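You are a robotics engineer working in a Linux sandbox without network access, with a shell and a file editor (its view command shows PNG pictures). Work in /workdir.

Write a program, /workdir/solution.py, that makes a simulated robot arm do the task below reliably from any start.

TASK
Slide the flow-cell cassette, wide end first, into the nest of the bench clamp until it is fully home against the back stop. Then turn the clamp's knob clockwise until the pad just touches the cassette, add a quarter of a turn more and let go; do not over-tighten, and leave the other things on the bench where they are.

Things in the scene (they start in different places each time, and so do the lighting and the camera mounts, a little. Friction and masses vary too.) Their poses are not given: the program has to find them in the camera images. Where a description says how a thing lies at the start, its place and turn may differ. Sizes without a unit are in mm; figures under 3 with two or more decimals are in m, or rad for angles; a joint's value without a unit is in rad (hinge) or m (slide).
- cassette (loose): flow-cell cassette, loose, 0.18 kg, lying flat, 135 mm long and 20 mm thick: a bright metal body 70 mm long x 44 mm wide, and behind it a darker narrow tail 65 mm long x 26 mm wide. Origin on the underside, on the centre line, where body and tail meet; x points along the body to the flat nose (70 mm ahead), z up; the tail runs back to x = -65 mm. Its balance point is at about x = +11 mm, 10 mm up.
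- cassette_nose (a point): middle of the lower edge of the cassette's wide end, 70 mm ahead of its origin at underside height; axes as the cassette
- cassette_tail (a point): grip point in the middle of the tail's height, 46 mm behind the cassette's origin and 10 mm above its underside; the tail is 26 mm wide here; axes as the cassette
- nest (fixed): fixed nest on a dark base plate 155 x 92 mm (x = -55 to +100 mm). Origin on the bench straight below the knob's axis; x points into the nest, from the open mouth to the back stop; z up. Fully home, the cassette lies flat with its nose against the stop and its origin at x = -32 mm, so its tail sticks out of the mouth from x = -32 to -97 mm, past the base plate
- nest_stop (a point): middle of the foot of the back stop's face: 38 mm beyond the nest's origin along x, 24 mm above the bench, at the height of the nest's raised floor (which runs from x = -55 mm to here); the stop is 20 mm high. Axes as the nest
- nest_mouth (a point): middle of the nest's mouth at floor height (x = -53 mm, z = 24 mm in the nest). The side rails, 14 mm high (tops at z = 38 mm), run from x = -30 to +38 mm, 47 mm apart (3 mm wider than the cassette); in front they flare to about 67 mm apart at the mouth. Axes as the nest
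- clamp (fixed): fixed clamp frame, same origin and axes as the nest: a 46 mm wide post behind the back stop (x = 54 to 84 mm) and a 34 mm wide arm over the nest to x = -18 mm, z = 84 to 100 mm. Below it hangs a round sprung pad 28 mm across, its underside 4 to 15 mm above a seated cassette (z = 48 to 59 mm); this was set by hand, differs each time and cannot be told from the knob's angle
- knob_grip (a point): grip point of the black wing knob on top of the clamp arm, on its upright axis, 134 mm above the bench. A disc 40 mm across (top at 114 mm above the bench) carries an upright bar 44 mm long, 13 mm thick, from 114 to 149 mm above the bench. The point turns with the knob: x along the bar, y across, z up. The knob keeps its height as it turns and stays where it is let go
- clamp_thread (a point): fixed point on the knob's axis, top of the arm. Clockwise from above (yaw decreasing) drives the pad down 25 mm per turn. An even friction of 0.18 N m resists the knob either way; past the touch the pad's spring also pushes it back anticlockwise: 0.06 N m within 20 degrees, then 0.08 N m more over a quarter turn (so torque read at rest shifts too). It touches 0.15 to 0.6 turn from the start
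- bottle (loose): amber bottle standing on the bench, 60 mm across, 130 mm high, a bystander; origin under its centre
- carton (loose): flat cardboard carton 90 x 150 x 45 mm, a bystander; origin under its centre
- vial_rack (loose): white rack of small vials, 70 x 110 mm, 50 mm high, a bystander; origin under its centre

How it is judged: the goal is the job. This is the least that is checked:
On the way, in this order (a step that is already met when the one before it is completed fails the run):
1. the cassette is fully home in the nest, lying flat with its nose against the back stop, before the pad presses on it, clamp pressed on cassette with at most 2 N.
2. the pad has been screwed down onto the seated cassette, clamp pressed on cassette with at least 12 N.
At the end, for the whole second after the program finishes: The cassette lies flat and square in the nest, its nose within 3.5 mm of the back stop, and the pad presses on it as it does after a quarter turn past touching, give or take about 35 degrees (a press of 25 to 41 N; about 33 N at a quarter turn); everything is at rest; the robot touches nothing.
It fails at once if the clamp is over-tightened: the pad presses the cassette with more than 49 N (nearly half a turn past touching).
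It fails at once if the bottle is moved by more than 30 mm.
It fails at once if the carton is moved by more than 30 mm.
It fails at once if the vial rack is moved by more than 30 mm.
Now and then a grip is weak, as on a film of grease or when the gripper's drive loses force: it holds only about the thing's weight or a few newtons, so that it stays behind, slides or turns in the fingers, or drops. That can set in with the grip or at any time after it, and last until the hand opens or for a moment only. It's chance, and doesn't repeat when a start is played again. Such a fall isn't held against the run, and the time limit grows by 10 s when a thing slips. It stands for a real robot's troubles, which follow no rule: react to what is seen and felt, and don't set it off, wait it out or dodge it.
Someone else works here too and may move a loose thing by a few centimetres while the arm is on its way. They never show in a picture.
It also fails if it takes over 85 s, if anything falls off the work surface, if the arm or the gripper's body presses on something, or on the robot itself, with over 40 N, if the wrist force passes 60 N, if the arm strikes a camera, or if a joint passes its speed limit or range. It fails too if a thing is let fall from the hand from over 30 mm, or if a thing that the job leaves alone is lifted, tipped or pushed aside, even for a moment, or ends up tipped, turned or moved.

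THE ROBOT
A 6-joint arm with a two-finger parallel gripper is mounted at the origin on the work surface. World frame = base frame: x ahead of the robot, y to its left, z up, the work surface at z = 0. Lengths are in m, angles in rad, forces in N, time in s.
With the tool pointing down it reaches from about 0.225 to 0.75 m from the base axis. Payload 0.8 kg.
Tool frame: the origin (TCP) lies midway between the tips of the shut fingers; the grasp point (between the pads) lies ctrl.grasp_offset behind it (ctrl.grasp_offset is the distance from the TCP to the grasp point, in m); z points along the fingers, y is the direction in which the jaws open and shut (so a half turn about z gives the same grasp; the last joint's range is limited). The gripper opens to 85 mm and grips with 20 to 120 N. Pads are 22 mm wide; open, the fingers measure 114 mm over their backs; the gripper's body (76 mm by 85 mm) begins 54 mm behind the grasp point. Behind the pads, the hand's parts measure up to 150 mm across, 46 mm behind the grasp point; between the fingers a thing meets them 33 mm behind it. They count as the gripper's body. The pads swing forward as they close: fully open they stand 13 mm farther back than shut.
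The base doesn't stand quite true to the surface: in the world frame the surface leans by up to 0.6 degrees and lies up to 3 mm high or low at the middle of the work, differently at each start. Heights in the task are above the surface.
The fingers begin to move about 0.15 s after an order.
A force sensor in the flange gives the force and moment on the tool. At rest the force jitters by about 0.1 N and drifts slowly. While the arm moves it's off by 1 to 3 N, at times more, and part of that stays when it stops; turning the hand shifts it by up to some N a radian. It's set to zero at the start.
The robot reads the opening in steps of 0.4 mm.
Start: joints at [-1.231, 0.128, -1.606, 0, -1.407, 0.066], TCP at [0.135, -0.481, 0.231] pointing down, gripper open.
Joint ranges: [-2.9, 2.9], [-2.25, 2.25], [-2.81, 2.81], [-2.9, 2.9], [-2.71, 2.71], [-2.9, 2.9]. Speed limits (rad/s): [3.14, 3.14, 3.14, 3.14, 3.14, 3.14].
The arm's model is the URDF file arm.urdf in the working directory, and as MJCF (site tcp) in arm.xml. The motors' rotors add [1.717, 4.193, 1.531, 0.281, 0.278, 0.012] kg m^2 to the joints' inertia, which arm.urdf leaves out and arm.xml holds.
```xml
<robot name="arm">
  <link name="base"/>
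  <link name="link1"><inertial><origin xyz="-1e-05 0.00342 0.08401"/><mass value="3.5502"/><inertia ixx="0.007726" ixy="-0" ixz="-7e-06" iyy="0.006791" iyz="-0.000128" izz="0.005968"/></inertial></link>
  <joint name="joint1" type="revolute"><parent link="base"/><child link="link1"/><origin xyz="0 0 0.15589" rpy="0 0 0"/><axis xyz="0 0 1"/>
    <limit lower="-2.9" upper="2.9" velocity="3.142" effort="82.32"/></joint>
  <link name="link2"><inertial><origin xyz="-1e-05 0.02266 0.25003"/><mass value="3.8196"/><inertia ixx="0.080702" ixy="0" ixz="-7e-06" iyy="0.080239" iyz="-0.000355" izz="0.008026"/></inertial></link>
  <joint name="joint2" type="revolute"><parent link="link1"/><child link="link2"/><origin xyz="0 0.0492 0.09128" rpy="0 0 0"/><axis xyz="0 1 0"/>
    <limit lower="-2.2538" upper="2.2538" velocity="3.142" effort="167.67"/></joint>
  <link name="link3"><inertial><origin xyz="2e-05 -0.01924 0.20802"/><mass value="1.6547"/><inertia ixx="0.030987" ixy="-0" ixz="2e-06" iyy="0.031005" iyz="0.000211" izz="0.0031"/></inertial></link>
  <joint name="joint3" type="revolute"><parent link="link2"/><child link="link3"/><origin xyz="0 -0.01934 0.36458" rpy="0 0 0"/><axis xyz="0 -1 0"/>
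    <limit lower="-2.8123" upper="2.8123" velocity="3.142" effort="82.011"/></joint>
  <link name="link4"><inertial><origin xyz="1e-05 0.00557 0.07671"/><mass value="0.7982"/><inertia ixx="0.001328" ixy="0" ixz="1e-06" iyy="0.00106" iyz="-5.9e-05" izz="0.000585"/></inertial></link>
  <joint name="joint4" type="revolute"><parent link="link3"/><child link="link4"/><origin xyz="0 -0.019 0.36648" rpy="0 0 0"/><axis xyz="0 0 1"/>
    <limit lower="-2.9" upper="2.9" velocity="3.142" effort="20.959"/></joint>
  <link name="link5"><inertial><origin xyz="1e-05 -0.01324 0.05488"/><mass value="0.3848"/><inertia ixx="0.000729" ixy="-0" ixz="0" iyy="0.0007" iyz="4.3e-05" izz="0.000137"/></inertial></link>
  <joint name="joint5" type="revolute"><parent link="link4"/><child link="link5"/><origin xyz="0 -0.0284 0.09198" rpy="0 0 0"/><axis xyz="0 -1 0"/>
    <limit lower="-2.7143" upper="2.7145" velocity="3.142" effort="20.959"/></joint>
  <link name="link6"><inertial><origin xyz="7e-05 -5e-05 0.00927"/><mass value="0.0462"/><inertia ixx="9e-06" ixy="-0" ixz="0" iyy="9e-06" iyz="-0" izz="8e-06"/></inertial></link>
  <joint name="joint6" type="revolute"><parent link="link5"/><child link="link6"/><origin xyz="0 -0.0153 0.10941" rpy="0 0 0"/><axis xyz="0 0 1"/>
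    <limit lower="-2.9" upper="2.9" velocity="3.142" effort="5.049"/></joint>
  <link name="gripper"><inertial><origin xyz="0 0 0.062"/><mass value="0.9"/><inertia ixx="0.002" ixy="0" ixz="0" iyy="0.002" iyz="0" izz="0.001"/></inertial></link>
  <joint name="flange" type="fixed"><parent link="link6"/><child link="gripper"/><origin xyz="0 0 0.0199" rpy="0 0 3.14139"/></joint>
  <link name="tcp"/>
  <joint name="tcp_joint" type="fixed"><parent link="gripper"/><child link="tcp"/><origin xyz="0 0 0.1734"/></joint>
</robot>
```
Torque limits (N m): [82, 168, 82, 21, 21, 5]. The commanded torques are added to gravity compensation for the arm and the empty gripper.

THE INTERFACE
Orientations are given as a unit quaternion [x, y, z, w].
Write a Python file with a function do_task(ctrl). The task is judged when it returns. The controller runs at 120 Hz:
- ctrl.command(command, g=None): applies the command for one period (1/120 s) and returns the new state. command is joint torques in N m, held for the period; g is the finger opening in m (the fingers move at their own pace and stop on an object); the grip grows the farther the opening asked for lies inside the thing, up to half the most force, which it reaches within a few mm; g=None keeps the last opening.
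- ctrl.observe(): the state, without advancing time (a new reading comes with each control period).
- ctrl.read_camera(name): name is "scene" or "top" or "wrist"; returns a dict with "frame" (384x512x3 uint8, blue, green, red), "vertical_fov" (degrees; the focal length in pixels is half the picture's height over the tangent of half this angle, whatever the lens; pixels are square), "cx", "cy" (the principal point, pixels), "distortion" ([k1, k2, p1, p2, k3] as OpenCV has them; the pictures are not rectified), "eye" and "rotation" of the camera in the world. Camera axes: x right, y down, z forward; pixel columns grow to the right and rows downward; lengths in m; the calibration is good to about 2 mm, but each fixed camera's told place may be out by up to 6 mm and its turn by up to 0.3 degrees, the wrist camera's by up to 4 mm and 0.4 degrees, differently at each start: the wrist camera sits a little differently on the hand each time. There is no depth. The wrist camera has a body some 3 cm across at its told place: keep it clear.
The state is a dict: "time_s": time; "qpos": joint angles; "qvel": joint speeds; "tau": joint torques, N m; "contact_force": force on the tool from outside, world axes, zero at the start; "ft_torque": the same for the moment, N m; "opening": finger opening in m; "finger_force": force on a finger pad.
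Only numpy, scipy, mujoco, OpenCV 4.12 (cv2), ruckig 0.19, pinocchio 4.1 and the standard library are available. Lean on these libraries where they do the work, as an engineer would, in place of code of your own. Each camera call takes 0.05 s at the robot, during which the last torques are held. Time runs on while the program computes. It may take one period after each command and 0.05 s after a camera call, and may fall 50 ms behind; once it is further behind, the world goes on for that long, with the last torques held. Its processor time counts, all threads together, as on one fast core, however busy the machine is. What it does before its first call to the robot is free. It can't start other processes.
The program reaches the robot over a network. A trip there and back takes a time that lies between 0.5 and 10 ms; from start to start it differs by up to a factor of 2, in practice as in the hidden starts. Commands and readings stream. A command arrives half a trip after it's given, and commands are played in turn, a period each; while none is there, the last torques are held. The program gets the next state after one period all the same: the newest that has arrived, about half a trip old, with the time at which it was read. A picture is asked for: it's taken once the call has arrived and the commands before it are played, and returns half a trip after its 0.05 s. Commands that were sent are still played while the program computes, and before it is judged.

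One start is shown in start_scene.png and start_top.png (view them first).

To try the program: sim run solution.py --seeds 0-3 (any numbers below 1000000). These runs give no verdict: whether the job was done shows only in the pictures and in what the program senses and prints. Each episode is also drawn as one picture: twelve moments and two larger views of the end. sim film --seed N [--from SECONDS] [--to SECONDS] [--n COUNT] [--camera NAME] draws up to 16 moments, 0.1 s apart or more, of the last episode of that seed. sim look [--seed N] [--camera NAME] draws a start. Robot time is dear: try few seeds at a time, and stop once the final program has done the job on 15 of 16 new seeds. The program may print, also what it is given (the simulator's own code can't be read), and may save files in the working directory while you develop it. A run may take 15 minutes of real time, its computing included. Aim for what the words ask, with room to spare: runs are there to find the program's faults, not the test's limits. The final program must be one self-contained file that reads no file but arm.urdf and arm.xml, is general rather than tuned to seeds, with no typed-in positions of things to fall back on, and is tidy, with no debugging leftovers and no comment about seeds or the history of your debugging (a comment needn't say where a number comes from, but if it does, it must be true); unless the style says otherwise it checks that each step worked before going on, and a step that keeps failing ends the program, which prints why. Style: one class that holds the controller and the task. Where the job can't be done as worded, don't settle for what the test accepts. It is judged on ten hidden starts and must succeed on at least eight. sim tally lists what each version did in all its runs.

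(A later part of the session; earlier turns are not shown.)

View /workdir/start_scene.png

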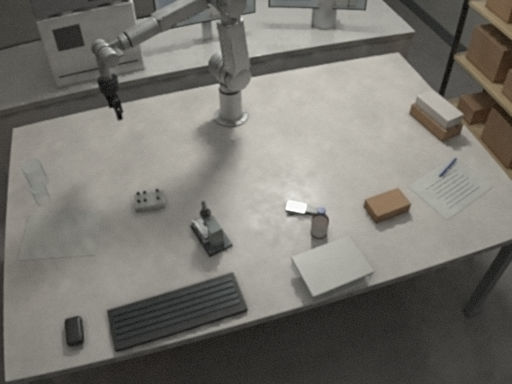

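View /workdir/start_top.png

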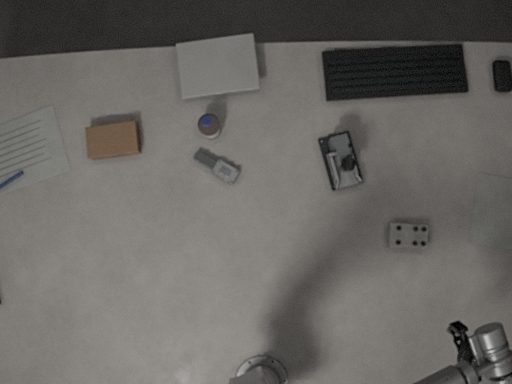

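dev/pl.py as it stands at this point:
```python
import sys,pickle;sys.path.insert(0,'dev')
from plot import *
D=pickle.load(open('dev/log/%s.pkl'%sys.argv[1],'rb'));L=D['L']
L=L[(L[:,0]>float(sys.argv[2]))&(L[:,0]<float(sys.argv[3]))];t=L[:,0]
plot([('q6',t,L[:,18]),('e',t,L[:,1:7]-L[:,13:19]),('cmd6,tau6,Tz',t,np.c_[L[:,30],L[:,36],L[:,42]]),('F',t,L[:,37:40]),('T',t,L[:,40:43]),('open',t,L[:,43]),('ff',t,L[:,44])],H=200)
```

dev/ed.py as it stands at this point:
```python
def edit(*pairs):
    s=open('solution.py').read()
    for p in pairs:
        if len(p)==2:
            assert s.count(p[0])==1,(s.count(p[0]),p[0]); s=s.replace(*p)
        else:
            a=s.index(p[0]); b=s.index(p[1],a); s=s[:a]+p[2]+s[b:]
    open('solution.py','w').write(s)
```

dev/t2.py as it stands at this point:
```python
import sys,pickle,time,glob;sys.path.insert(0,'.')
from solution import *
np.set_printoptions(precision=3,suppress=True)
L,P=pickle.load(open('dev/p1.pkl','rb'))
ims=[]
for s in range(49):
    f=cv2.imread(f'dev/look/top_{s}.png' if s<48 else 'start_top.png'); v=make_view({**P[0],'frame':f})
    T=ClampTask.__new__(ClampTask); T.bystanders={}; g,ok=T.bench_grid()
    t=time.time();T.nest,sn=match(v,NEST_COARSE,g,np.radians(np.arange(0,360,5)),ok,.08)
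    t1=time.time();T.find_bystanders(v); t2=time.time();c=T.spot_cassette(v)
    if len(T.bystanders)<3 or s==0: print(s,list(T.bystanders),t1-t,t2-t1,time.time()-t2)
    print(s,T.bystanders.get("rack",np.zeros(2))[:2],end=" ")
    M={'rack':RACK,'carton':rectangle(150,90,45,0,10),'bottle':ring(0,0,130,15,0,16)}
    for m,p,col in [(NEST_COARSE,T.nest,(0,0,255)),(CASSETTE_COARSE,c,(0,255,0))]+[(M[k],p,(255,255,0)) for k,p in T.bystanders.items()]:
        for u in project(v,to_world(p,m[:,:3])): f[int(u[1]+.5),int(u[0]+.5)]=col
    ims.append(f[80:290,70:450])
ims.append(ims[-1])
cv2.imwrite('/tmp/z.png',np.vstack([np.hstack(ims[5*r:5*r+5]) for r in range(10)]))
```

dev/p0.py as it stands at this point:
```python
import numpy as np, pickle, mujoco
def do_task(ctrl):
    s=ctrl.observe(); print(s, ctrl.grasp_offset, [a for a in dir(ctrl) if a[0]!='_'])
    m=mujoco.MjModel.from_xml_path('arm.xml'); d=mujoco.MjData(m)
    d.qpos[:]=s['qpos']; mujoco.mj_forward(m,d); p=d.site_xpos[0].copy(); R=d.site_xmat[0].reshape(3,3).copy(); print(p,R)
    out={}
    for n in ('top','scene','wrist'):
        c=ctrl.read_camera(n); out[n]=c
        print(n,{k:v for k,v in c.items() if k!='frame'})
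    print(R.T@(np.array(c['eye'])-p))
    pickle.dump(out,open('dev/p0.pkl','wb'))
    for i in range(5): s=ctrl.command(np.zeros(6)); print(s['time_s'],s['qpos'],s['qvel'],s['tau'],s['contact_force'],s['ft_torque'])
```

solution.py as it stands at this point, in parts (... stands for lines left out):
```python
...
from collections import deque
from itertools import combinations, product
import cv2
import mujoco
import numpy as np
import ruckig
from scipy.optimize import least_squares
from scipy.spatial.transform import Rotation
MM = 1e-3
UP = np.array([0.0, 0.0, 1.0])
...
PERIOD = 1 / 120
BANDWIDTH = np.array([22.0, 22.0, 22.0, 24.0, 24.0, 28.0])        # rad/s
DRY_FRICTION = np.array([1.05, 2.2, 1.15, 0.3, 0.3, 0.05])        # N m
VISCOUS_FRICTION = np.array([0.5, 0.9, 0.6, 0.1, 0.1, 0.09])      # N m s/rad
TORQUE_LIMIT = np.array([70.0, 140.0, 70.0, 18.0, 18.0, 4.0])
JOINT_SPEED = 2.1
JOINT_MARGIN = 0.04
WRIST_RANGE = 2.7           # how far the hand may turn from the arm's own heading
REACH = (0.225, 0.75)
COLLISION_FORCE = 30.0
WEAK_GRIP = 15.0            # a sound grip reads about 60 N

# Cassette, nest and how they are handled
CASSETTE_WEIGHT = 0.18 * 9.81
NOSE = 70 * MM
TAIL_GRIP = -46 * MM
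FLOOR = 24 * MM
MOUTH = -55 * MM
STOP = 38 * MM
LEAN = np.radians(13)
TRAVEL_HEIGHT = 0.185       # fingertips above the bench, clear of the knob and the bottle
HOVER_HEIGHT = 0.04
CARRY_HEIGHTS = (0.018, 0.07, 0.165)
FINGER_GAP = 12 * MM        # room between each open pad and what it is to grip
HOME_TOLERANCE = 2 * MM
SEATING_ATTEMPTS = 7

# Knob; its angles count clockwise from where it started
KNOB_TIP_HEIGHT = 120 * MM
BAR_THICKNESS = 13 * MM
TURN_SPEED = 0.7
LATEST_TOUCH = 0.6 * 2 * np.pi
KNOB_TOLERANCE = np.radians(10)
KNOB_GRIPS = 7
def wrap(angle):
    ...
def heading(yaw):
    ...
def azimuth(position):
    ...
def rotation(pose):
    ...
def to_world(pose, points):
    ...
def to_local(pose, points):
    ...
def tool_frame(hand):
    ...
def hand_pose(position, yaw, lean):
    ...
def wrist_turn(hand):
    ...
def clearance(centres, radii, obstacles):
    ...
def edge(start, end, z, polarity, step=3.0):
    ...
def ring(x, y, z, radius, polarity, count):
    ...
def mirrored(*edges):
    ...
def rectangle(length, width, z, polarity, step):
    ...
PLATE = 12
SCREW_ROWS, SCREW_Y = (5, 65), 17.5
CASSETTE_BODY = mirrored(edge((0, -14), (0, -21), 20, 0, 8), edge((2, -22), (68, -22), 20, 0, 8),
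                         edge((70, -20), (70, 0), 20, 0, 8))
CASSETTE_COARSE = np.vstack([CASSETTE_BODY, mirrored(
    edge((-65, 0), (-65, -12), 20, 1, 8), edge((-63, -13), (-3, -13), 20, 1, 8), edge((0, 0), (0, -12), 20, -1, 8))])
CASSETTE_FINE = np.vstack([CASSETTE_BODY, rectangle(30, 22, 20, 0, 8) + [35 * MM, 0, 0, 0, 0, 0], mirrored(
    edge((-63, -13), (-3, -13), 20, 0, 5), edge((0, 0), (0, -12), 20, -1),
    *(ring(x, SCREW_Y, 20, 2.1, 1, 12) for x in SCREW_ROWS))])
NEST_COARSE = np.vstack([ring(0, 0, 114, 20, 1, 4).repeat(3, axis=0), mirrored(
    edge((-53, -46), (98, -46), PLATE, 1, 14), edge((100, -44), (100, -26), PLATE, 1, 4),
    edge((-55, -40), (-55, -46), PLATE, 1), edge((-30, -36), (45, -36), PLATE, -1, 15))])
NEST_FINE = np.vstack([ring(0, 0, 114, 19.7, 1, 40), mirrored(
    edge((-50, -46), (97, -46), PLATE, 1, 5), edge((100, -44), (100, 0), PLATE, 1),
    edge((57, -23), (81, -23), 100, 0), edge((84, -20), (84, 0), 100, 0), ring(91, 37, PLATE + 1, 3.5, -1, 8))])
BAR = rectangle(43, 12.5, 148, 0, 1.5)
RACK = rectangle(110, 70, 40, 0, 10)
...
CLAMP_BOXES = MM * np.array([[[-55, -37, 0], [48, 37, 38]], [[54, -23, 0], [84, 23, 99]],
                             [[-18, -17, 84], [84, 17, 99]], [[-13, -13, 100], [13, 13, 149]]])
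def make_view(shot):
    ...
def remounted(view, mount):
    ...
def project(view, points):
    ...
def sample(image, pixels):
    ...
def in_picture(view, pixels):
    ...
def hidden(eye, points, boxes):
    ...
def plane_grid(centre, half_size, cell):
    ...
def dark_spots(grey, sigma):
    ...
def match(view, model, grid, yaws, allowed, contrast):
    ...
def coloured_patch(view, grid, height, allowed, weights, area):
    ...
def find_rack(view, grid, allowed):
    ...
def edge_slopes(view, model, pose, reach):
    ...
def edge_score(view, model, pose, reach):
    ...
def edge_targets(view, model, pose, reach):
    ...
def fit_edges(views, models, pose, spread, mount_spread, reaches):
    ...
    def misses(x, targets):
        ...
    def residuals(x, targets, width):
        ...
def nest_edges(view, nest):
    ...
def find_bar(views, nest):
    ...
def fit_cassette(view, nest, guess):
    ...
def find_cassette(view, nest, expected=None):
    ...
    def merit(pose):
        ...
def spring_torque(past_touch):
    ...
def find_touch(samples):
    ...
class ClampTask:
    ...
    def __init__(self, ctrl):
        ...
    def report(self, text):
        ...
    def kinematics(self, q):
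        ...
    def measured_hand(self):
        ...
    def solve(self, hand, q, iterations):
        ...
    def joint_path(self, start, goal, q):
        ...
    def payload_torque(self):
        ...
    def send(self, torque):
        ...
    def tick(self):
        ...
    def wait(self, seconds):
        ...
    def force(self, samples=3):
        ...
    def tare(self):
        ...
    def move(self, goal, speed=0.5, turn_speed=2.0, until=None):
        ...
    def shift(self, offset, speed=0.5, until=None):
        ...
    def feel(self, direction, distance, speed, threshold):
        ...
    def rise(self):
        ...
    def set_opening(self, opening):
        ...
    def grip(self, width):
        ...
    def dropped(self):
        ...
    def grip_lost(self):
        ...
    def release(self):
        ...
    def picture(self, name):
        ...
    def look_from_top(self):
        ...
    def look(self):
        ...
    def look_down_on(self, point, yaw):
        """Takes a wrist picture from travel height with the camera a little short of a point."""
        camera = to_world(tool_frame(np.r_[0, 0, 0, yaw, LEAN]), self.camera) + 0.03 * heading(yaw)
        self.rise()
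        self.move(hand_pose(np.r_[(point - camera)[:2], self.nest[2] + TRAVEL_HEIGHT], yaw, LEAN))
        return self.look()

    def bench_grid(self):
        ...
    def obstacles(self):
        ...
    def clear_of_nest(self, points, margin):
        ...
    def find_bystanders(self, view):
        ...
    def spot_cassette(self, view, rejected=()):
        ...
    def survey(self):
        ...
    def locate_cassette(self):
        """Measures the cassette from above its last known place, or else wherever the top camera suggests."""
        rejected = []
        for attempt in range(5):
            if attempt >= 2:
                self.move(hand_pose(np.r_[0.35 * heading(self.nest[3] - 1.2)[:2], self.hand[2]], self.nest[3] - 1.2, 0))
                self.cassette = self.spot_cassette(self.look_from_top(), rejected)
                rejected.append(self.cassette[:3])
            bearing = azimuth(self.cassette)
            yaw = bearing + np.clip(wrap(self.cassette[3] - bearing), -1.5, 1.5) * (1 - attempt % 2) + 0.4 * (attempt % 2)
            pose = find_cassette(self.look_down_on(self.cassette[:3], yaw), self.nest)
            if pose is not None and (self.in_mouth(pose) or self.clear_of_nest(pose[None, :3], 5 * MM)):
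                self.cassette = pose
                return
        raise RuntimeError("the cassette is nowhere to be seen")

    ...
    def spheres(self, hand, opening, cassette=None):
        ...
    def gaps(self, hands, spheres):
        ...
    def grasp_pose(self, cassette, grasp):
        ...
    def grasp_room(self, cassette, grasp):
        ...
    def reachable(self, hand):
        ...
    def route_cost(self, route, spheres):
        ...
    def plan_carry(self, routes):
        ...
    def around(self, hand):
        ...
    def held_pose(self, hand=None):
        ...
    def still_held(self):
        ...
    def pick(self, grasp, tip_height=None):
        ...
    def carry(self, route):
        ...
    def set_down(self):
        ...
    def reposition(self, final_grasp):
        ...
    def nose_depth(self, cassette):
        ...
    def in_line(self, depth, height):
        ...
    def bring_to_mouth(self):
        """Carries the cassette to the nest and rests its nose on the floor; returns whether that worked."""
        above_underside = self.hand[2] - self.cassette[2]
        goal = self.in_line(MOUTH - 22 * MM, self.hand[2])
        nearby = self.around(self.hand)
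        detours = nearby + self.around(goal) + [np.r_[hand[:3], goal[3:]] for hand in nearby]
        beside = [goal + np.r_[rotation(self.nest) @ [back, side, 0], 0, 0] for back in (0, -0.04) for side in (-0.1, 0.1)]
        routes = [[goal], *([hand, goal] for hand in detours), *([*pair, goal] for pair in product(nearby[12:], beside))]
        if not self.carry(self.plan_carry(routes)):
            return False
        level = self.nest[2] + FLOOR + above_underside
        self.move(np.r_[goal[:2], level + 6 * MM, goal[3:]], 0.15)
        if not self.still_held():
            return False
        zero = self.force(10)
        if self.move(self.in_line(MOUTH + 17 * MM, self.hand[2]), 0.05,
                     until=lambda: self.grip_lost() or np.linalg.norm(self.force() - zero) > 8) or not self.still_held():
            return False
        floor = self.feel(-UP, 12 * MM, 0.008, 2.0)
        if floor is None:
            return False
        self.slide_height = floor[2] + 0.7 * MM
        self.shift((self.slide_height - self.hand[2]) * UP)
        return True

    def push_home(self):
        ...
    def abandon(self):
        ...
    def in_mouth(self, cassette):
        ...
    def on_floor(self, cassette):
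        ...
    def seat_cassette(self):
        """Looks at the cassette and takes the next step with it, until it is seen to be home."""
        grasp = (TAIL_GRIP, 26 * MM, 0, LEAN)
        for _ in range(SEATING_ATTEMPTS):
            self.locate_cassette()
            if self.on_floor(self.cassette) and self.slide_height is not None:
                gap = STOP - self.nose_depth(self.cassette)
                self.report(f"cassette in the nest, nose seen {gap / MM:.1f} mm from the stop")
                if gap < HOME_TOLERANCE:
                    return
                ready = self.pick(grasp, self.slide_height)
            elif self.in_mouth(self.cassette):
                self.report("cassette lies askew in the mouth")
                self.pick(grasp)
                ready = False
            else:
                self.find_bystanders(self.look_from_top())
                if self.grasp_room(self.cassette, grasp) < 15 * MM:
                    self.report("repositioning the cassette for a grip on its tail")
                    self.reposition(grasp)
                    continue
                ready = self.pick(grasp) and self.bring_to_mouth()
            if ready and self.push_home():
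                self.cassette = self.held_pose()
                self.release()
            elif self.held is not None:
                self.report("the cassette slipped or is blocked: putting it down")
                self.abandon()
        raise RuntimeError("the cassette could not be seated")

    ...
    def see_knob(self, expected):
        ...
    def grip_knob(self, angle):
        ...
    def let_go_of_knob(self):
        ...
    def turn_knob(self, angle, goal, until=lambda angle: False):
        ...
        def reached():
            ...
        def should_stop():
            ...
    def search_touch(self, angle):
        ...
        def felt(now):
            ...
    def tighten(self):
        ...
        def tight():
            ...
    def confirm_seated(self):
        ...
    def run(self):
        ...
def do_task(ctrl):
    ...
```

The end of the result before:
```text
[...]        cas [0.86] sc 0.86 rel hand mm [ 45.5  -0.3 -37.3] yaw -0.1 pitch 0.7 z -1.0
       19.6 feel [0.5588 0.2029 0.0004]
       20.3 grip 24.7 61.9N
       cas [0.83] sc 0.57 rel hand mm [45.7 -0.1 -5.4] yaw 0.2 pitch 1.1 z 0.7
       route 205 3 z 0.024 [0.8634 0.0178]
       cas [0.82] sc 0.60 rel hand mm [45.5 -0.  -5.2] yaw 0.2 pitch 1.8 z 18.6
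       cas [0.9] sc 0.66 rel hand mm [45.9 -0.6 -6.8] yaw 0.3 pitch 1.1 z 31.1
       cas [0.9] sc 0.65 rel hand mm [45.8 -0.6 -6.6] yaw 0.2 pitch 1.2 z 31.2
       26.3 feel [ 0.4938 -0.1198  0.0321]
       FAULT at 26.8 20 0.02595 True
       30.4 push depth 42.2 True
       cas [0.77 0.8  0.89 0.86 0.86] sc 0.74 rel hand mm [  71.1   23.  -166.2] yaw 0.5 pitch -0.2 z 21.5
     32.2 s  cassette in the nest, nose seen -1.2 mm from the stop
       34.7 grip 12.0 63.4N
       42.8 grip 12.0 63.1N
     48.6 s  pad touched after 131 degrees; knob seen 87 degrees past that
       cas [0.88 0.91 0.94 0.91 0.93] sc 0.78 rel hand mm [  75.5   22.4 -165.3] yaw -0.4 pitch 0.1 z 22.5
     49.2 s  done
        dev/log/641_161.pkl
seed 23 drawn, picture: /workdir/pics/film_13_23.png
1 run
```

```bash
cd /workdir; python dev/pl.py 621_26 34 40
```

View /tmp/p.png

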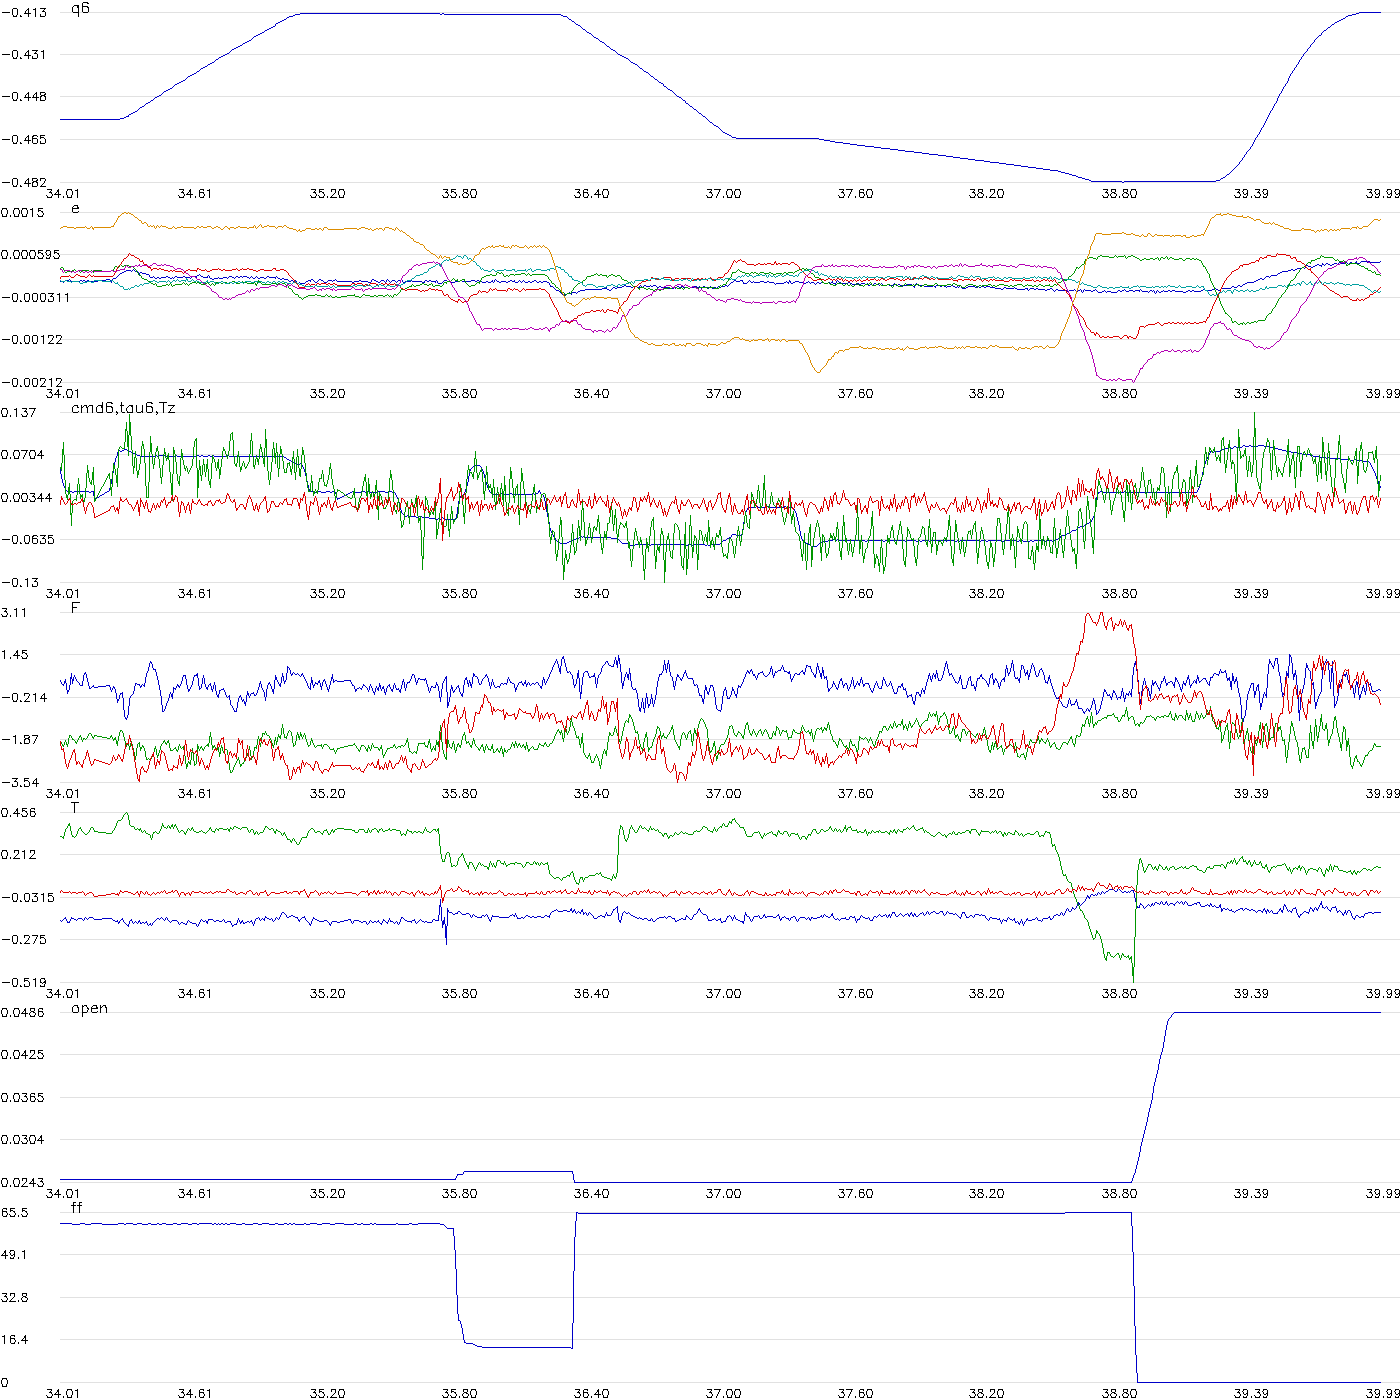

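```bash
cd /workdir; python - <<'E'
import sys;sys.path.insert(0,'dev')
from ed import edit
edit(
('WEAK_GRIP = 15.0','WEAK_GRIP = 35.0'),
('SEATING_ATTEMPTS = 7','SEATING_ATTEMPTS = 9'),
(' - zero) > 8) or not self.still_held():',' - zero) > 8):'),
('''        self.shift((self.slide_height - self.hand[2]) * UP)
        return True''','''        self.shift((self.slide_height - self.hand[2]) * UP)
        return self.still_held()'''),
)
E
cat > dev/t5.py <<'E'
import sys,pickle,time,os;sys.path.insert(0,'.')
from solution import *
import solution
np.set_printoptions(precision=3,suppress=True)
L,P=pickle.load(open('dev/p1.pkl','rb'))
class C:
    def observe(s): return dict(qpos=P[0]['q'],time_s=0,opening=.026,finger_force=60)
    def read_camera(s,n): return pickle.load(open('dev/p0.pkl','rb'))['wrist']
if not os.path.exists('dev/lay.pkl'):
    lay=[]
    for s in range(48):
        v=make_view({**P[0],'frame':cv2.imread(f'dev/look/top_{s}.png')}); T=ClampTask(C()); g,ok=T.bench_grid()
        T.nest,_=match(v,NEST_COARSE,g,np.radians(np.arange(0,360,5)),ok,.08); T.find_bystanders(v); lay.append((T.nest,T.bystanders,T.spot_cassette(v)))
    pickle.dump(lay,open('dev/lay.pkl','wb'))
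lay=pickle.load(open('dev/lay.pkl','rb'))
class K(ClampTask):
    def report(s,t): s.ev.append(t[:6])
    def move(s,goal,*a,**k):
        p=s.joint_path(s.hand,goal,s.q)
        if p is None: raise RuntimeError('reach %s'%goal)
        s.q=p[-1]; s.hand=goal.copy(); s.state['qpos']=s.q; return False
    def wait(s,t): pass
    def look(s): return None
    def look_from_top(s): pass
    def find_bystanders(s,v): pass
    def still_held(s): return True
    def set_opening(s,o): s.state['opening']=o+.011
    def feel(s,d,*a): return np.r_[s.hand[:2],0.001 if s.held is None else s.hand[2]-.006]
    def set_down(s): s.cassette=s.held_pose(); s.cassette[2]=0; s.held=None
    def plan_carry(s,r):
        r=super().plan_carry(r); g=s.route_cost(r,s.spheres(s.hand,s.grip_opening,s.held_pose()))[1]; s.gap=min(s.gap,g); s.z=max(s.z,r[0][2]); return r
    def pick(s,g,*a): s.room=min(s.room,s.grasp_room(s.cassette,g)); return super().pick(g,*a)
    def push_home(s): s.move(s.in_line(STOP,s.slide_height)); return True
solution.find_cassette=lambda v,n,e=None:T.cassette
rng=np.random.default_rng(int(sys.argv[1])); n=0;rep=0
for i in range(110):
    T=K(C()); T.ev=[];T.gap=1;T.z=0;T.room=1; T.nest,T.bystanders,c=lay[i%48]; c=c.copy()
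    while i>=48 or sys.argv[1]!='0':
        c=np.r_[rng.uniform(.43,.68),rng.uniform(.02,.34),0,rng.uniform(-np.pi,np.pi),0,0]
        if clearance(to_world(c,[[-.055,0,.01],[-.02,0,.01],[.02,0,.01],[.055,0,.01]]),np.array([.013,.013,.022,.022]),T.obstacles())>.02 and np.hypot(*c[:2])<.72: break
    T.cassette=c; T.bar_yaw=rng.uniform(0,3)
    try:
        for t in (-1.45,0,1.45): T.look_down_on(to_world(T.nest,[.03,0,0]),T.nest[3]+t)
        T.seat_cassette(); T.grip_knob(0); T.turn_knob(0,7); T.let_go_of_knob(); T.grip_knob(2); T.look_down_on(T.nest[:3],azimuth(T.nest)+.8)
        rep+='reposi' in T.ev
        if T.gap<.01 or T.z>.04 or T.room<.008 or len(T.ev)>2: print(i,T.ev,'gap %.3f z %.3f room %.3f'%(T.gap,T.z,T.room),c[:4],T.nest[:4])
    except RuntimeError as e: print(i,'FAIL',e,T.ev,c[:4],T.nest[:4])
print('repositioned',rep)
E
python dev/t5.py 0; (python dev/t5.py 1 & python dev/t5.py 2; wait)
```

```text
43 FAIL reach [ 0.705 -0.32   0.185  1.625  0.227] [] [ 0.601  0.151  0.    -0.873] [ 0.649 -0.251  0.     0.175]
91 FAIL reach [ 0.705 -0.32   0.185  1.625  0.227] [] [0.536 0.334 0.    2.978] [ 0.649 -0.251  0.     0.175]
repositioned 26
4 ['reposi', 'casset'] gap 0.007 z 0.024 room 0.007 [ 0.672  0.239  0.    -0.681] [ 0.637 -0.17   0.    -0.349]
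24 ['reposi', 'casset'] gap 0.012 z 0.024 room 0.007 [0.672 0.034 0.    2.405] [ 0.574 -0.107  0.     0.   ]
43 FAIL reach [ 0.705 -0.32   0.185  1.625  0.227] [] [0.496 0.024 0.    2.467] [ 0.649 -0.251  0.     0.175]
68 ['reposi', 'casset'] gap 0.006 z 0.024 room 0.002 [ 0.642  0.231  0.    -1.738] [ 0.661 -0.071  0.     0.   ]
91 FAIL reach [ 0.705 -0.32   0.185  1.625  0.227] [] [ 0.436  0.047  0.    -0.571] [ 0.649 -0.251  0.     0.175]
repositioned 30
11 ['reposi', 'casset'] gap 0.018 z 0.024 room 0.008 [0.618 0.067 0.    2.008] [ 0.646 -0.209  0.    -0.349]
43 FAIL reach [ 0.705 -0.32   0.185  1.625  0.227] [] [ 0.486  0.2    0.    -0.705] [ 0.649 -0.251  0.     0.175]
49 ['reposi', 'casset'] gap 0.018 z 0.024 room 0.005 [ 0.499  0.063  0.    -2.853] [ 0.52  -0.047  0.     0.349]
91 FAIL reach [ 0.705 -0.32   0.185  1.625  0.227] [] [0.482 0.337 0.    1.423] [ 0.649 -0.251  0.     0.175]
97 ['reposi', 'casset'] gap 0.006 z 0.024 room 0.002 [0.528 0.064 0.    0.352] [ 0.52  -0.047  0.     0.349]
repositioned 32
```

```bash
cd /workdir; python - <<'E'
import sys;sys.path.insert(0,'dev')
from ed import edit
edit(
('''        self.rise()
        self.move(hand_pose(np.r_[(point - camera)[:2], self.nest[2] + TRAVEL_HEIGHT], yaw, LEAN))
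''','''        place = (point - camera)[:2]
        place *= np.clip(np.linalg.norm(place), *VIEWING_REACH) / np.linalg.norm(place)
        self.rise()
        self.move(hand_pose(np.r_[place, self.nest[2] + TRAVEL_HEIGHT], yaw, LEAN))
'''),
('REACH = (0.225, 0.75)\n','REACH = (0.225, 0.75)\nVIEWING_REACH = (0.29, 0.71)    # with the hand leaning, at travel height\n'),
('''            yaw = bearing + np.clip(wrap(self.cassette[3] - bearing), -1.5, 1.5) * (1 - attempt % 2) + 0.4 * (attempt % 2)
''','''            yaw = bearing + np.clip(wrap(self.cassette[3] - bearing), -1.5, 1.5)
            if attempt == 1:
                yaw += np.copysign(1.0, bearing - yaw)
'''),
('''                self.move(hand_pose(np.r_[0.35 * heading(self.nest[3] - 1.2)[:2], self.hand[2]], self.nest[3] - 1.2, 0))
''','''                aside = azimuth(self.nest) - 1.0
                self.move(hand_pose(0.4 * heading(aside) + self.hand[2] * UP, aside, 0))
'''),
('''            elif self.in_mouth(self.cassette):
                self.report("cassette lies askew in the mouth")
                self.pick(grasp)
                ready = False
''','''            elif self.in_mouth(self.cassette):
                self.report("the cassette lies askew in the mouth: pulling it out")
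                if self.pick(grasp):
                    self.abandon()
                continue
'''),
)
E
sed -i 's/^    T.cassette=c; /    if sys.argv[1]=="4": T.nest=T.nest.copy(); T.nest[:2]*=max(1,.735\/np.hypot(*T.nest[:2])) if np.hypot(*T.nest[:2])>.68 else 1\n    T.cassette=c; /' dev/t5.py
(python dev/t5.py 3 & python dev/t5.py 4; wait); awk 'length>120{print FILENAME": "FNR" "length}' solution.py; sed -n '/^class/,$p' solution.py | sed -n '/def survey/,$p'
```

```text
87 ['reposi', 'casset'] gap 0.012 z 0.024 room 0.003 [ 0.543  0.086  0.    -2.854] [ 0.571 -0.017  0.    -0.087]
repositioned 28
27 ['reposi', 'casset'] gap 0.013 z 0.024 room 0.005 [0.639 0.145 0.    1.575] [ 0.697 -0.234  0.    -0.175]
28 ['reposi', 'casset'] gap 0.013 z 0.024 room 0.001 [0.626 0.041 0.    2.671] [ 0.538 -0.035  0.    -0.349]
repositioned 37
solution.py: 484 121
solution.py: 920 123
solution.py: 921 121
solution.py: 967 126
    def survey(self):
        """Finds everything from above, then measures the nest and the wrist camera's mount from three sides."""
        top = self.look_from_top()
        grid, reachable = self.bench_grid()
        rough, score = match(top, NEST_COARSE, grid, np.radians(np.arange(0, 360, 5)), reachable, 0.08)
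        if score < 0.4:
            raise RuntimeError("the top camera does not show the nest")
        self.nest = rough
        for _ in range(2):
            centre = to_world(self.nest, [0.03, 0, 0])
            views = [self.look_down_on(centre, self.nest[3] + turn) for turn in (-1.45, 0, 1.45)]
            pose, _ = match(views[1], NEST_COARSE, plane_grid(rough[:3], 0.15, 2 * MM),
                            rough[3] + np.radians(np.arange(-8, 9, 2)), True, 0.08)
            self.nest, mount, agreement = fit_edges(
                views, [nest_edges(view, pose) for view in views], pose, [0.02, 0.02, 0.004, 0.1, 0.002, 0.002],
                [0.002] * 3 + [0.003] * 3, (10, 6, 4, 2.5, 2))
            self.bar_yaw = find_bar([remounted(view, mount) for view in views], self.nest)
            if agreement > 0.6 and self.bar_yaw is not None:
                break
        else:
            raise RuntimeError("the wrist camera cannot make out the nest and its knob")
        self.mount = mount
        self.top_shift = np.r_[(self.nest - rough)[:2], 0]
        top["eye"] = top["eye"] + self.top_shift
        self.find_bystanders(top)
        self.cassette = self.spot_cassette(top)
        self.report(f"nest at {np.round(self.nest[:4], 3)}; also seen: {', '.join(self.bystanders)}")

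    def locate_cassette(self):
        """Measures the cassette from above its last known place, or else wherever the top camera suggests."""
        rejected = []
        for attempt in range(5):
            if attempt >= 2:
                aside = azimuth(self.nest) - 1.0
                self.move(hand_pose(0.4 * heading(aside) + self.hand[2] * UP, aside, 0))
                self.cassette = self.spot_cassette(self.look_from_top(), rejected)
                rejected.append(self.cassette[:3])
            bearing = azimuth(self.cassette)
            yaw = bearing + np.clip(wrap(self.cassette[3] - bearing), -1.5, 1.5)
            if attempt == 1:
                yaw += np.copysign(1.0, bearing - yaw)
            pose = find_cassette(self.look_down_on(self.cassette[:3], yaw), self.nest)
            if pose is not None and (self.in_mouth(pose) or self.clear_of_nest(pose[None, :3], 5 * MM)):
                self.cassette = pose
                return
        raise RuntimeError("the cassette is nowhere to be seen")

    # ------------------------------------------------------------ planning

    def spheres(self, hand, opening, cassette=None):
        """Spheres around the hand, and a cassette in it, relative to the TCP at zero yaw: centres, radii."""
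        gap = opening / 2 / MM
        half = [(0, gap + 7, -10, 13), (0, gap + 8, -30, 14), (0, gap + 14, -50, 18), (0, 50, -68, 23),
                *((x, 12, z, 32) for x in (-10, 10) for z in (-100, -135))]
        parts = MM * np.vstack([half, np.multiply(half, [1, -1, 1, 1]), [*self.camera / MM, 24]])
        centres, radii = to_world(tool_frame(np.r_[0, 0, 0, 0, hand[4]]), parts[:, :3]), parts[:, 3]
        if cassette is not None:
            parts = MM * np.array([(-54, 0, 10, 17), (-25, 0, 10, 17),
                                   *((x, y, 10, 15) for x in (11, 35, 59) for y in (-11, 11))])
            centres = np.vstack([centres, to_local(np.r_[hand[:4], 0, 0], to_world(cassette, parts[:, :3]))])
            radii = np.r_[radii, parts[:, 3]]
        return centres, radii

    def gaps(self, hands, spheres):
        """Clearance to the obstacles at each of the hand poses."""
        centres, radii = spheres
        hands = np.atleast_2d(hands)
        turned = np.einsum("hij,sj->hsi", Rotation.from_rotvec(hands[:, 3:4] * UP).as_matrix(), centres)
        return clearance(turned + hands[:, None, :3], radii, self.obstacles())

    def grasp_pose(self, cassette, grasp):
        """Hand pose, with the fingertips at the cassette's underside, for a grasp (x, width, turn, lean)."""
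        x, _, turn, lean = grasp
        return hand_pose(to_world(cassette, [x, 0, 0]), cassette[3] + turn, lean)

    def grasp_room(self, cassette, grasp):
        """Clearance of the open hand at a grasp; negative if the arm cannot take that grasp."""
        hand = self.grasp_pose(cassette, grasp)
        if wrist_turn(hand) > WRIST_RANGE or not self.reachable(hand + np.r_[TRAVEL_HEIGHT * UP, 0, 0]):
            return -1.0
        return self.gaps(hand, self.spheres(hand, grasp[1] + 2 * FINGER_GAP))[0]

    def reachable(self, hand):
        return self.joint_path(self.hand, hand, self.q) is not None

    def route_cost(self, route, spheres):
        """Cost of straight moves through hand poses, and their least clearance."""
        hands = np.vstack([np.linspace(a, b, 16) for a, b in zip(route, route[1:])])
        radius = np.hypot(hands[:, 0], hands[:, 1])
        if (radius.min() < min(0.28, radius[[0, -1]].min() - 0.02) or radius.max() > max(0.68, *radius[[0, -1]]) + MM
                or wrist_turn(hands).max() > WRIST_RANGE + 0.05):
            return np.inf, -1.0
        gaps = self.gaps(hands, spheres)
        steps = np.linalg.norm(np.diff(hands[:, :4], axis=0) * [1, 1, 1, 0.1], axis=1)
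        crowding = np.maximum(1 - gaps[1:] / 0.04, 0) ** 2
        still_to_go = np.linalg.norm((route[-1][:3] - to_world(self.nest, [-0.2, 0, 0]))[:2])
        return steps @ (1 + 30 * crowding) + 0.1 * len(route) + still_to_go, gaps.min() - min(gaps[0] - 6 * MM, 0)

    def plan_carry(self, routes):
        """The cheapest of some routes from where the hand is, at the lowest height at which one is clear."""
        spheres = self.spheres(self.hand, self.grip_opening, self.held_pose())
        for height in CARRY_HEIGHTS:
            lift = np.r_[height * UP, 0, 0]
            raised = [[hand + lift for hand in [self.hand, *route]] for route in routes]
            costs = [self.route_cost(route, spheres) for route in raised]
            clear = [(cost, i) for i, (cost, gap) in enumerate(costs) if gap > 4 * MM]
            if clear:
                return raised[min(clear)[1]]
        raise RuntimeError("there is no clear way to carry the cassette")

    def around(self, hand):
        """The hand pose moved sideways in various directions."""
        return [hand + np.r_[distance * heading(direction), 0, 0]
                for distance in (0.06, 0.12, 0.2) for direction in np.arange(12) * np.pi / 6]

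    # ------------------------------------------------------------ handling the cassette

    def held_pose(self, hand=None):
        """Where the cassette should be if it has not slipped in the fingers."""
        tool = tool_frame(self.hand if hand is None else hand)
        axis = rotation(tool) @ self.held[1]
        return np.r_[to_world(tool, self.held[0]), azimuth(axis), -np.arcsin(axis[2]), 0]

    def still_held(self):
        """Checks by the fingers and the wrist camera that the cassette has not slipped."""
        if self.grip_lost():
            return False
        expected = self.held_pose(self.measured_hand())
        seen = find_cassette(self.look(), self.nest, expected)
        if seen is None:
            return False
        ends = [[NOSE, 0, 20 * MM], [0, 0, 20 * MM]]
        return np.linalg.norm(to_world(seen, ends) - to_world(expected, ends), axis=1).max() < 4 * MM

    def pick(self, grasp, tip_height=None):
        """Grips the cassette where it lies; the fingertips feel for the bench unless their height is given."""
        self.opening = grasp[1] + 2 * FINGER_GAP
        planned = self.grasp_pose(self.cassette, grasp)
        self.move(np.r_[planned[:2], self.hand[2], planned[3:]])
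        self.shift((planned[2] + HOVER_HEIGHT - self.hand[2]) * UP)
        seen = find_cassette(self.look(), self.nest, self.cassette)
        if seen is None:
            self.report("the cassette is not under the hand")
            return False
        self.cassette = seen
        goal = self.grasp_pose(seen, grasp)
        if np.linalg.norm((goal - planned)[:2]) > 8 * MM or abs(goal[3] - planned[3]) > 0.1:
            self.report("the cassette has been moved")
            return False
        self.move(np.r_[goal[:2], self.hand[2], goal[3:]])
        zero = self.force(10)
        approach = goal[2] + 8 * MM if tip_height is None else tip_height
        if self.shift((approach - self.hand[2]) * UP, 0.06, lambda: (self.force() - zero)[2] > 8):
            self.report("the fingers landed on something")
            return False
        if tip_height is None:
            bench = self.feel(-UP, 20 * MM, 0.015, 3.5)
            if bench is None:
                self.report("the fingers did not find the bench")
                return False
            self.shift((bench[2] + 5.5 * MM - self.hand[2]) * UP)
        if not self.grip(grasp[1]):
            self.report("the fingers did not close squarely and firmly on the cassette")
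            self.set_opening(grasp[1] + 2 * FINGER_GAP)
            return False
        seen = find_cassette(self.look(), self.nest, self.cassette)
        if seen is None:
            self.report("the cassette is not seen in the hand")
            self.release()
            return False
        self.cassette = seen
        tool = tool_frame(self.measured_hand())
        self.held = to_local(tool, seen[:3]), rotation(tool).T @ rotation(seen)[:, 0]
        return True

    def carry(self, route):
        """Lifts the cassette and takes it along a route; returns whether it stayed put in the hand."""
        self.move(route[0], 0.1)
        if not self.still_held():
            return False
        for hand in route[1:]:
            if self.move(hand, 0.25, 1.5, self.grip_lost):
                return False
        return True

    def set_down(self):
        """Lowers whatever is in the hand onto the bench and lets go."""
        if self.hand[2] > self.nest[2] + 0.045 and not self.dropped():
            zero = self.tare()
            self.shift((self.nest[2] + 0.04 - self.hand[2]) * UP, 0.06, lambda: (self.force() - zero)[2] > 10)
        if not self.dropped():
            self.feel(-UP, self.hand[2] - self.nest[2] + 8 * MM, 0.02, 5.0)
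        self.cassette = self.held_pose()
        self.release()

    def reposition(self, final_grasp):
        """Moves and turns the cassette to a place where its tail can be gripped for the nest."""
        grasps = [(x * MM, 44 * MM, turn, 0.0) for x in (12, 36) for turn in (0, np.pi)]
        grasps += [(56 * MM, 44 * MM, np.pi, 0.0), (-22 * MM, 26 * MM, 0, 0.0), (TAIL_GRIP, 26 * MM, 0, 0.0)]
        rooms = [min(self.grasp_room(self.cassette, grasp), 0.025) for grasp in grasps]
        if max(rooms) < 0:
            raise RuntimeError("there is no room to grip the cassette")
        if not self.pick(grasps[np.argmax(rooms)]):
            return
        routes = []
        for place, turn in product([self.hand, *self.around(self.hand)], (0, -0.8, 0.8, -1.6, 1.6)):
            goal = place + [0, 0, 0, turn, 0]
            regrasp = self.grasp_pose(self.held_pose(goal), final_grasp)
            if (wrist_turn(regrasp) < 2.2 and 0.35 < np.hypot(*regrasp[:2]) < 0.64
                    and self.gaps(regrasp, self.spheres(regrasp, 0.05, self.held_pose(goal)))[0] > 0.035):
                routes += [[goal], [place, goal]] if turn else [[goal]]
        if not self.carry(self.plan_carry(routes)):
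            self.report("the cassette slipped")
        self.set_down()

    def nose_depth(self, cassette):
        """Position of the cassette's nose along the nest, going by the rear of its body, which stays in view."""
        return to_local(self.nest, to_world(cassette, [0, 0, 20 * MM]))[0] + NOSE * np.cos(cassette[3] - self.nest[3])

    def in_line(self, depth, height):
        """Hand pose that holds the cassette on the nest's centre line, with its nose at this depth."""
        behind = (to_world(self.held_pose(), [NOSE, 0, 0]) - self.hand[:3]) @ heading(self.hand[3])
        return hand_pose(np.r_[to_world(self.nest, [depth - behind, 0, FLOOR])[:2], height], self.nest[3], LEAN)

    def bring_to_mouth(self):
        """Carries the cassette to the nest and rests its nose on the floor; returns whether that worked."""
        above_underside = self.hand[2] - self.cassette[2]
        goal = self.in_line(MOUTH - 22 * MM, self.hand[2])
        nearby = self.around(self.hand)
        detours = nearby + self.around(goal) + [np.r_[hand[:3], goal[3:]] for hand in nearby]
        beside = [goal + np.r_[rotation(self.nest) @ [back, side, 0], 0, 0] for back in (0, -0.04) for side in (-0.1, 0.1)]
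        routes = [[goal], *([hand, goal] for hand in detours), *([*pair, goal] for pair in product(nearby[12:], beside))]
        if not self.carry(self.plan_carry(routes)):
            return False
        level = self.nest[2] + FLOOR + above_underside
        self.move(np.r_[goal[:2], level + 6 * MM, goal[3:]], 0.15)
        if not self.still_held():
            return False
        zero = self.force(10)
        if self.move(self.in_line(MOUTH + 17 * MM, self.hand[2]), 0.05,
                     until=lambda: self.grip_lost() or np.linalg.norm(self.force() - zero) > 8):
            return False
        floor = self.feel(-UP, 12 * MM, 0.008, 2.0)
        if floor is None:
            return False
        self.slide_height = floor[2] + 0.7 * MM
        self.shift((self.slide_height - self.hand[2]) * UP)
        return self.still_held()

    def push_home(self):
        """Slides the cassette in until something stops it; returns whether that was the back stop."""
        inward = heading(self.nest[3])
        zero = self.tare()
        if self.nose_depth(self.held_pose()) < STOP - 10 * MM and self.move(
                self.in_line(STOP - 7 * MM, self.slide_height), 0.035,
                until=lambda: self.grip_lost() or np.linalg.norm(self.force() - zero) > 18):
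            return False
        stopped = self.shift((STOP + 6 * MM - self.nose_depth(self.held_pose())) * inward, 0.008,
                             lambda: (zero - self.force()) @ inward > 9)
        depth = self.nose_depth(self.held_pose(self.measured_hand()))
        if stopped:
            self.move(np.r_[self.measured_hand()[:2], self.hand[2:]])
        return depth > STOP - 4 * MM

    def abandon(self):
        """Lets go of the cassette where it is supported: on the nest's floor, or else on the bench."""
        cassette = self.held_pose()
        if self.on_floor(cassette) and self.grip_lost():
            self.cassette = cassette
            self.release()
            return
        if self.in_mouth(cassette) and not self.dropped():
            self.shift((MOUTH - 30 * MM - self.nose_depth(cassette)) * heading(self.hand[3]), 0.06, self.dropped)
        self.set_down()

    def in_mouth(self, cassette):
        nose = to_local(self.nest, to_world(cassette, [NOSE, 0, 0]))
        return MOUTH - 12 * MM < nose[0] < STOP + 0.02 and abs(nose[1]) < 0.04 and abs(wrap(cassette[3] - self.nest[3])) < 0.7

    def on_floor(self, cassette):
        """Whether the cassette lies on the nest's floor, between the rails."""
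        origin = to_local(self.nest, cassette[:3])
        return (origin[0] > MOUTH - 8 * MM and abs(origin[1]) < 6 * MM and abs(origin[2] - FLOOR) < 10 * MM
                and abs(wrap(cassette[3] - self.nest[3])) < 0.1)

    def seat_cassette(self):
        """Looks at the cassette and takes the next step with it, until it is seen to be home."""
        grasp = (TAIL_GRIP, 26 * MM, 0, LEAN)
        for _ in range(SEATING_ATTEMPTS):
            self.locate_cassette()
            if self.on_floor(self.cassette) and self.slide_height is not None:
                gap = STOP - self.nose_depth(self.cassette)
                self.report(f"cassette in the nest, nose seen {gap / MM:.1f} mm from the stop")
                if gap < HOME_TOLERANCE:
                    return
                ready = self.pick(grasp, self.slide_height)
            elif self.in_mouth(self.cassette):
                self.report("the cassette lies askew in the mouth: pulling it out")
                if self.pick(grasp):
                    self.abandon()
                continue
            else:
                self.find_bystanders(self.look_from_top())
                if self.grasp_room(self.cassette, grasp) < 15 * MM:
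                    self.report("repositioning the cassette for a grip on its tail")
                    self.reposition(grasp)
                    continue
                ready = self.pick(grasp) and self.bring_to_mouth()
            if ready and self.push_home():
                self.cassette = self.held_pose()
                self.release()
            elif self.held is not None:
                self.report("the cassette slipped or is blocked: putting it down")
                self.abandon()
        raise RuntimeError("the cassette could not be seated")

    # ------------------------------------------------------------ turning the knob

    def see_knob(self, expected):
        """The knob's angle as the wrist camera sees it: the half turn nearest the expected angle."""
        for turn in (0, 0.8):
            yaw = find_bar([self.look_down_on(self.nest[:3], azimuth(self.nest) + turn)], self.nest)
            if yaw is not None:
                return expected + wrap(2 * (self.bar_yaw - yaw - expected)) / 2
        raise RuntimeError("the wrist camera cannot make out the knob")

    def grip_knob(self, angle):
        """Grips the bar with the wrist wound back as far as it goes."""
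        centre = to_world(self.nest, [0, 0, KNOB_TIP_HEIGHT])
        limit = azimuth(centre) + WRIST_RANGE
        yaw = limit - (limit - self.bar_yaw + angle) % np.pi
        self.opening = BAR_THICKNESS + 2 * FINGER_GAP
        self.move(np.r_[centre[:2], self.hand[2], yaw, 0])
        zero = self.tare()
        if self.shift((centre[2] - self.hand[2]) * UP, 0.1, lambda: (self.force() - zero)[2] > 10):
            return False
        return self.grip(BAR_THICKNESS)

    def let_go_of_knob(self):
        self.move(np.r_[self.hand[:3], self.measured_hand()[3], 0])
        self.set_opening(BAR_THICKNESS + 2 * FINGER_GAP)
        self.shift((self.nest[2] + 0.165 - self.hand[2]) * UP)

    def turn_knob(self, angle, goal, until=lambda angle: False):
        """Turns the gripped knob from an angle towards a goal, as far as the wrist goes.

        Returns the angle reached and whether the grip held throughout."""
        start, firm = self.measured_hand()[3], True
        yaw = np.clip(start - (goal - angle), azimuth(self.hand) - WRIST_RANGE, azimuth(self.hand) + WRIST_RANGE)

        def reached():
            return angle + start - self.measured_hand()[3]

        def should_stop():
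            nonlocal firm
            firm = firm and not self.grip_lost()
            return not firm or until(reached())

        self.move(np.r_[self.hand[:3], yaw, 0], turn_speed=TURN_SPEED, until=should_stop)
        self.wait(0.1)
        return reached(), firm and not self.grip_lost()

    def search_touch(self, angle):
        """Turns the knob on while watching the torque; returns the angle reached and that of the touch, if felt.

        The wrist joint's torque at a steady speed is used: unlike the force sensor's reading it does not
        shift as the hand turns, so the samples of all strokes can be pooled."""
        touch, earlier = None, len(self.knob_samples)

        def felt(now):
            nonlocal touch
            if now > angle + np.radians(10) and self.qd[5] > 0.98 * TURN_SPEED:
                self.knob_samples.append((now, self.torque[5]))
                if len(self.knob_samples) % 6 == 0:
                    touch = find_touch(self.knob_samples)
            return touch is not None and now > touch + np.radians(45)

        reached, firm = self.turn_knob(angle, LATEST_TOUCH + np.radians(45), felt)
        if not firm:
            del self.knob_samples[max(earlier, len(self.knob_samples) - 30):]
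        return reached, firm, touch

    def tighten(self):
        """Finds the touch, adds a quarter turn and checks the knob's final angle by eye."""
        angle, touch = 0.0, None

        def tight():
            return touch is not None and abs(angle - touch - np.pi / 2) < KNOB_TOLERANCE

        for _ in range(KNOB_GRIPS):
            firm = self.grip_knob(angle)
            if firm and touch is None:
                angle, firm, touch = self.search_touch(angle)
            if firm and touch is not None:
                angle, firm = self.turn_knob(angle, touch + np.pi / 2)
            self.let_go_of_knob()
            if not firm:
                self.report("the grip on the knob did not hold")
            if not firm or tight():
                angle = self.see_knob(angle)
            if tight():
                self.report(f"pad touched after {np.degrees(touch):.0f} degrees; "
                            f"knob seen {np.degrees(angle - touch):.0f} degrees past that")
                return
            if touch is None and angle > LATEST_TOUCH + np.radians(35):
                raise RuntimeError("the pad's touch was not felt")
        raise RuntimeError("the knob could not be tightened")

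    def confirm_seated(self):
        self.locate_cassette()
        if not self.on_floor(self.cassette) or STOP - self.nose_depth(self.cassette) > 3.5 * MM:
            raise RuntimeError("the cassette is clamped, but no longer home")

    def run(self):
        try:
            self.survey()
            self.seat_cassette()
            self.tighten()
            self.confirm_seated()
            self.report("done")
        except RuntimeError as problem:
            self.report(f"giving up: {problem}")
        self.wait(0.2)
        self.send(np.zeros(6))


def do_task(ctrl):
    ClampTask(ctrl).run()
```

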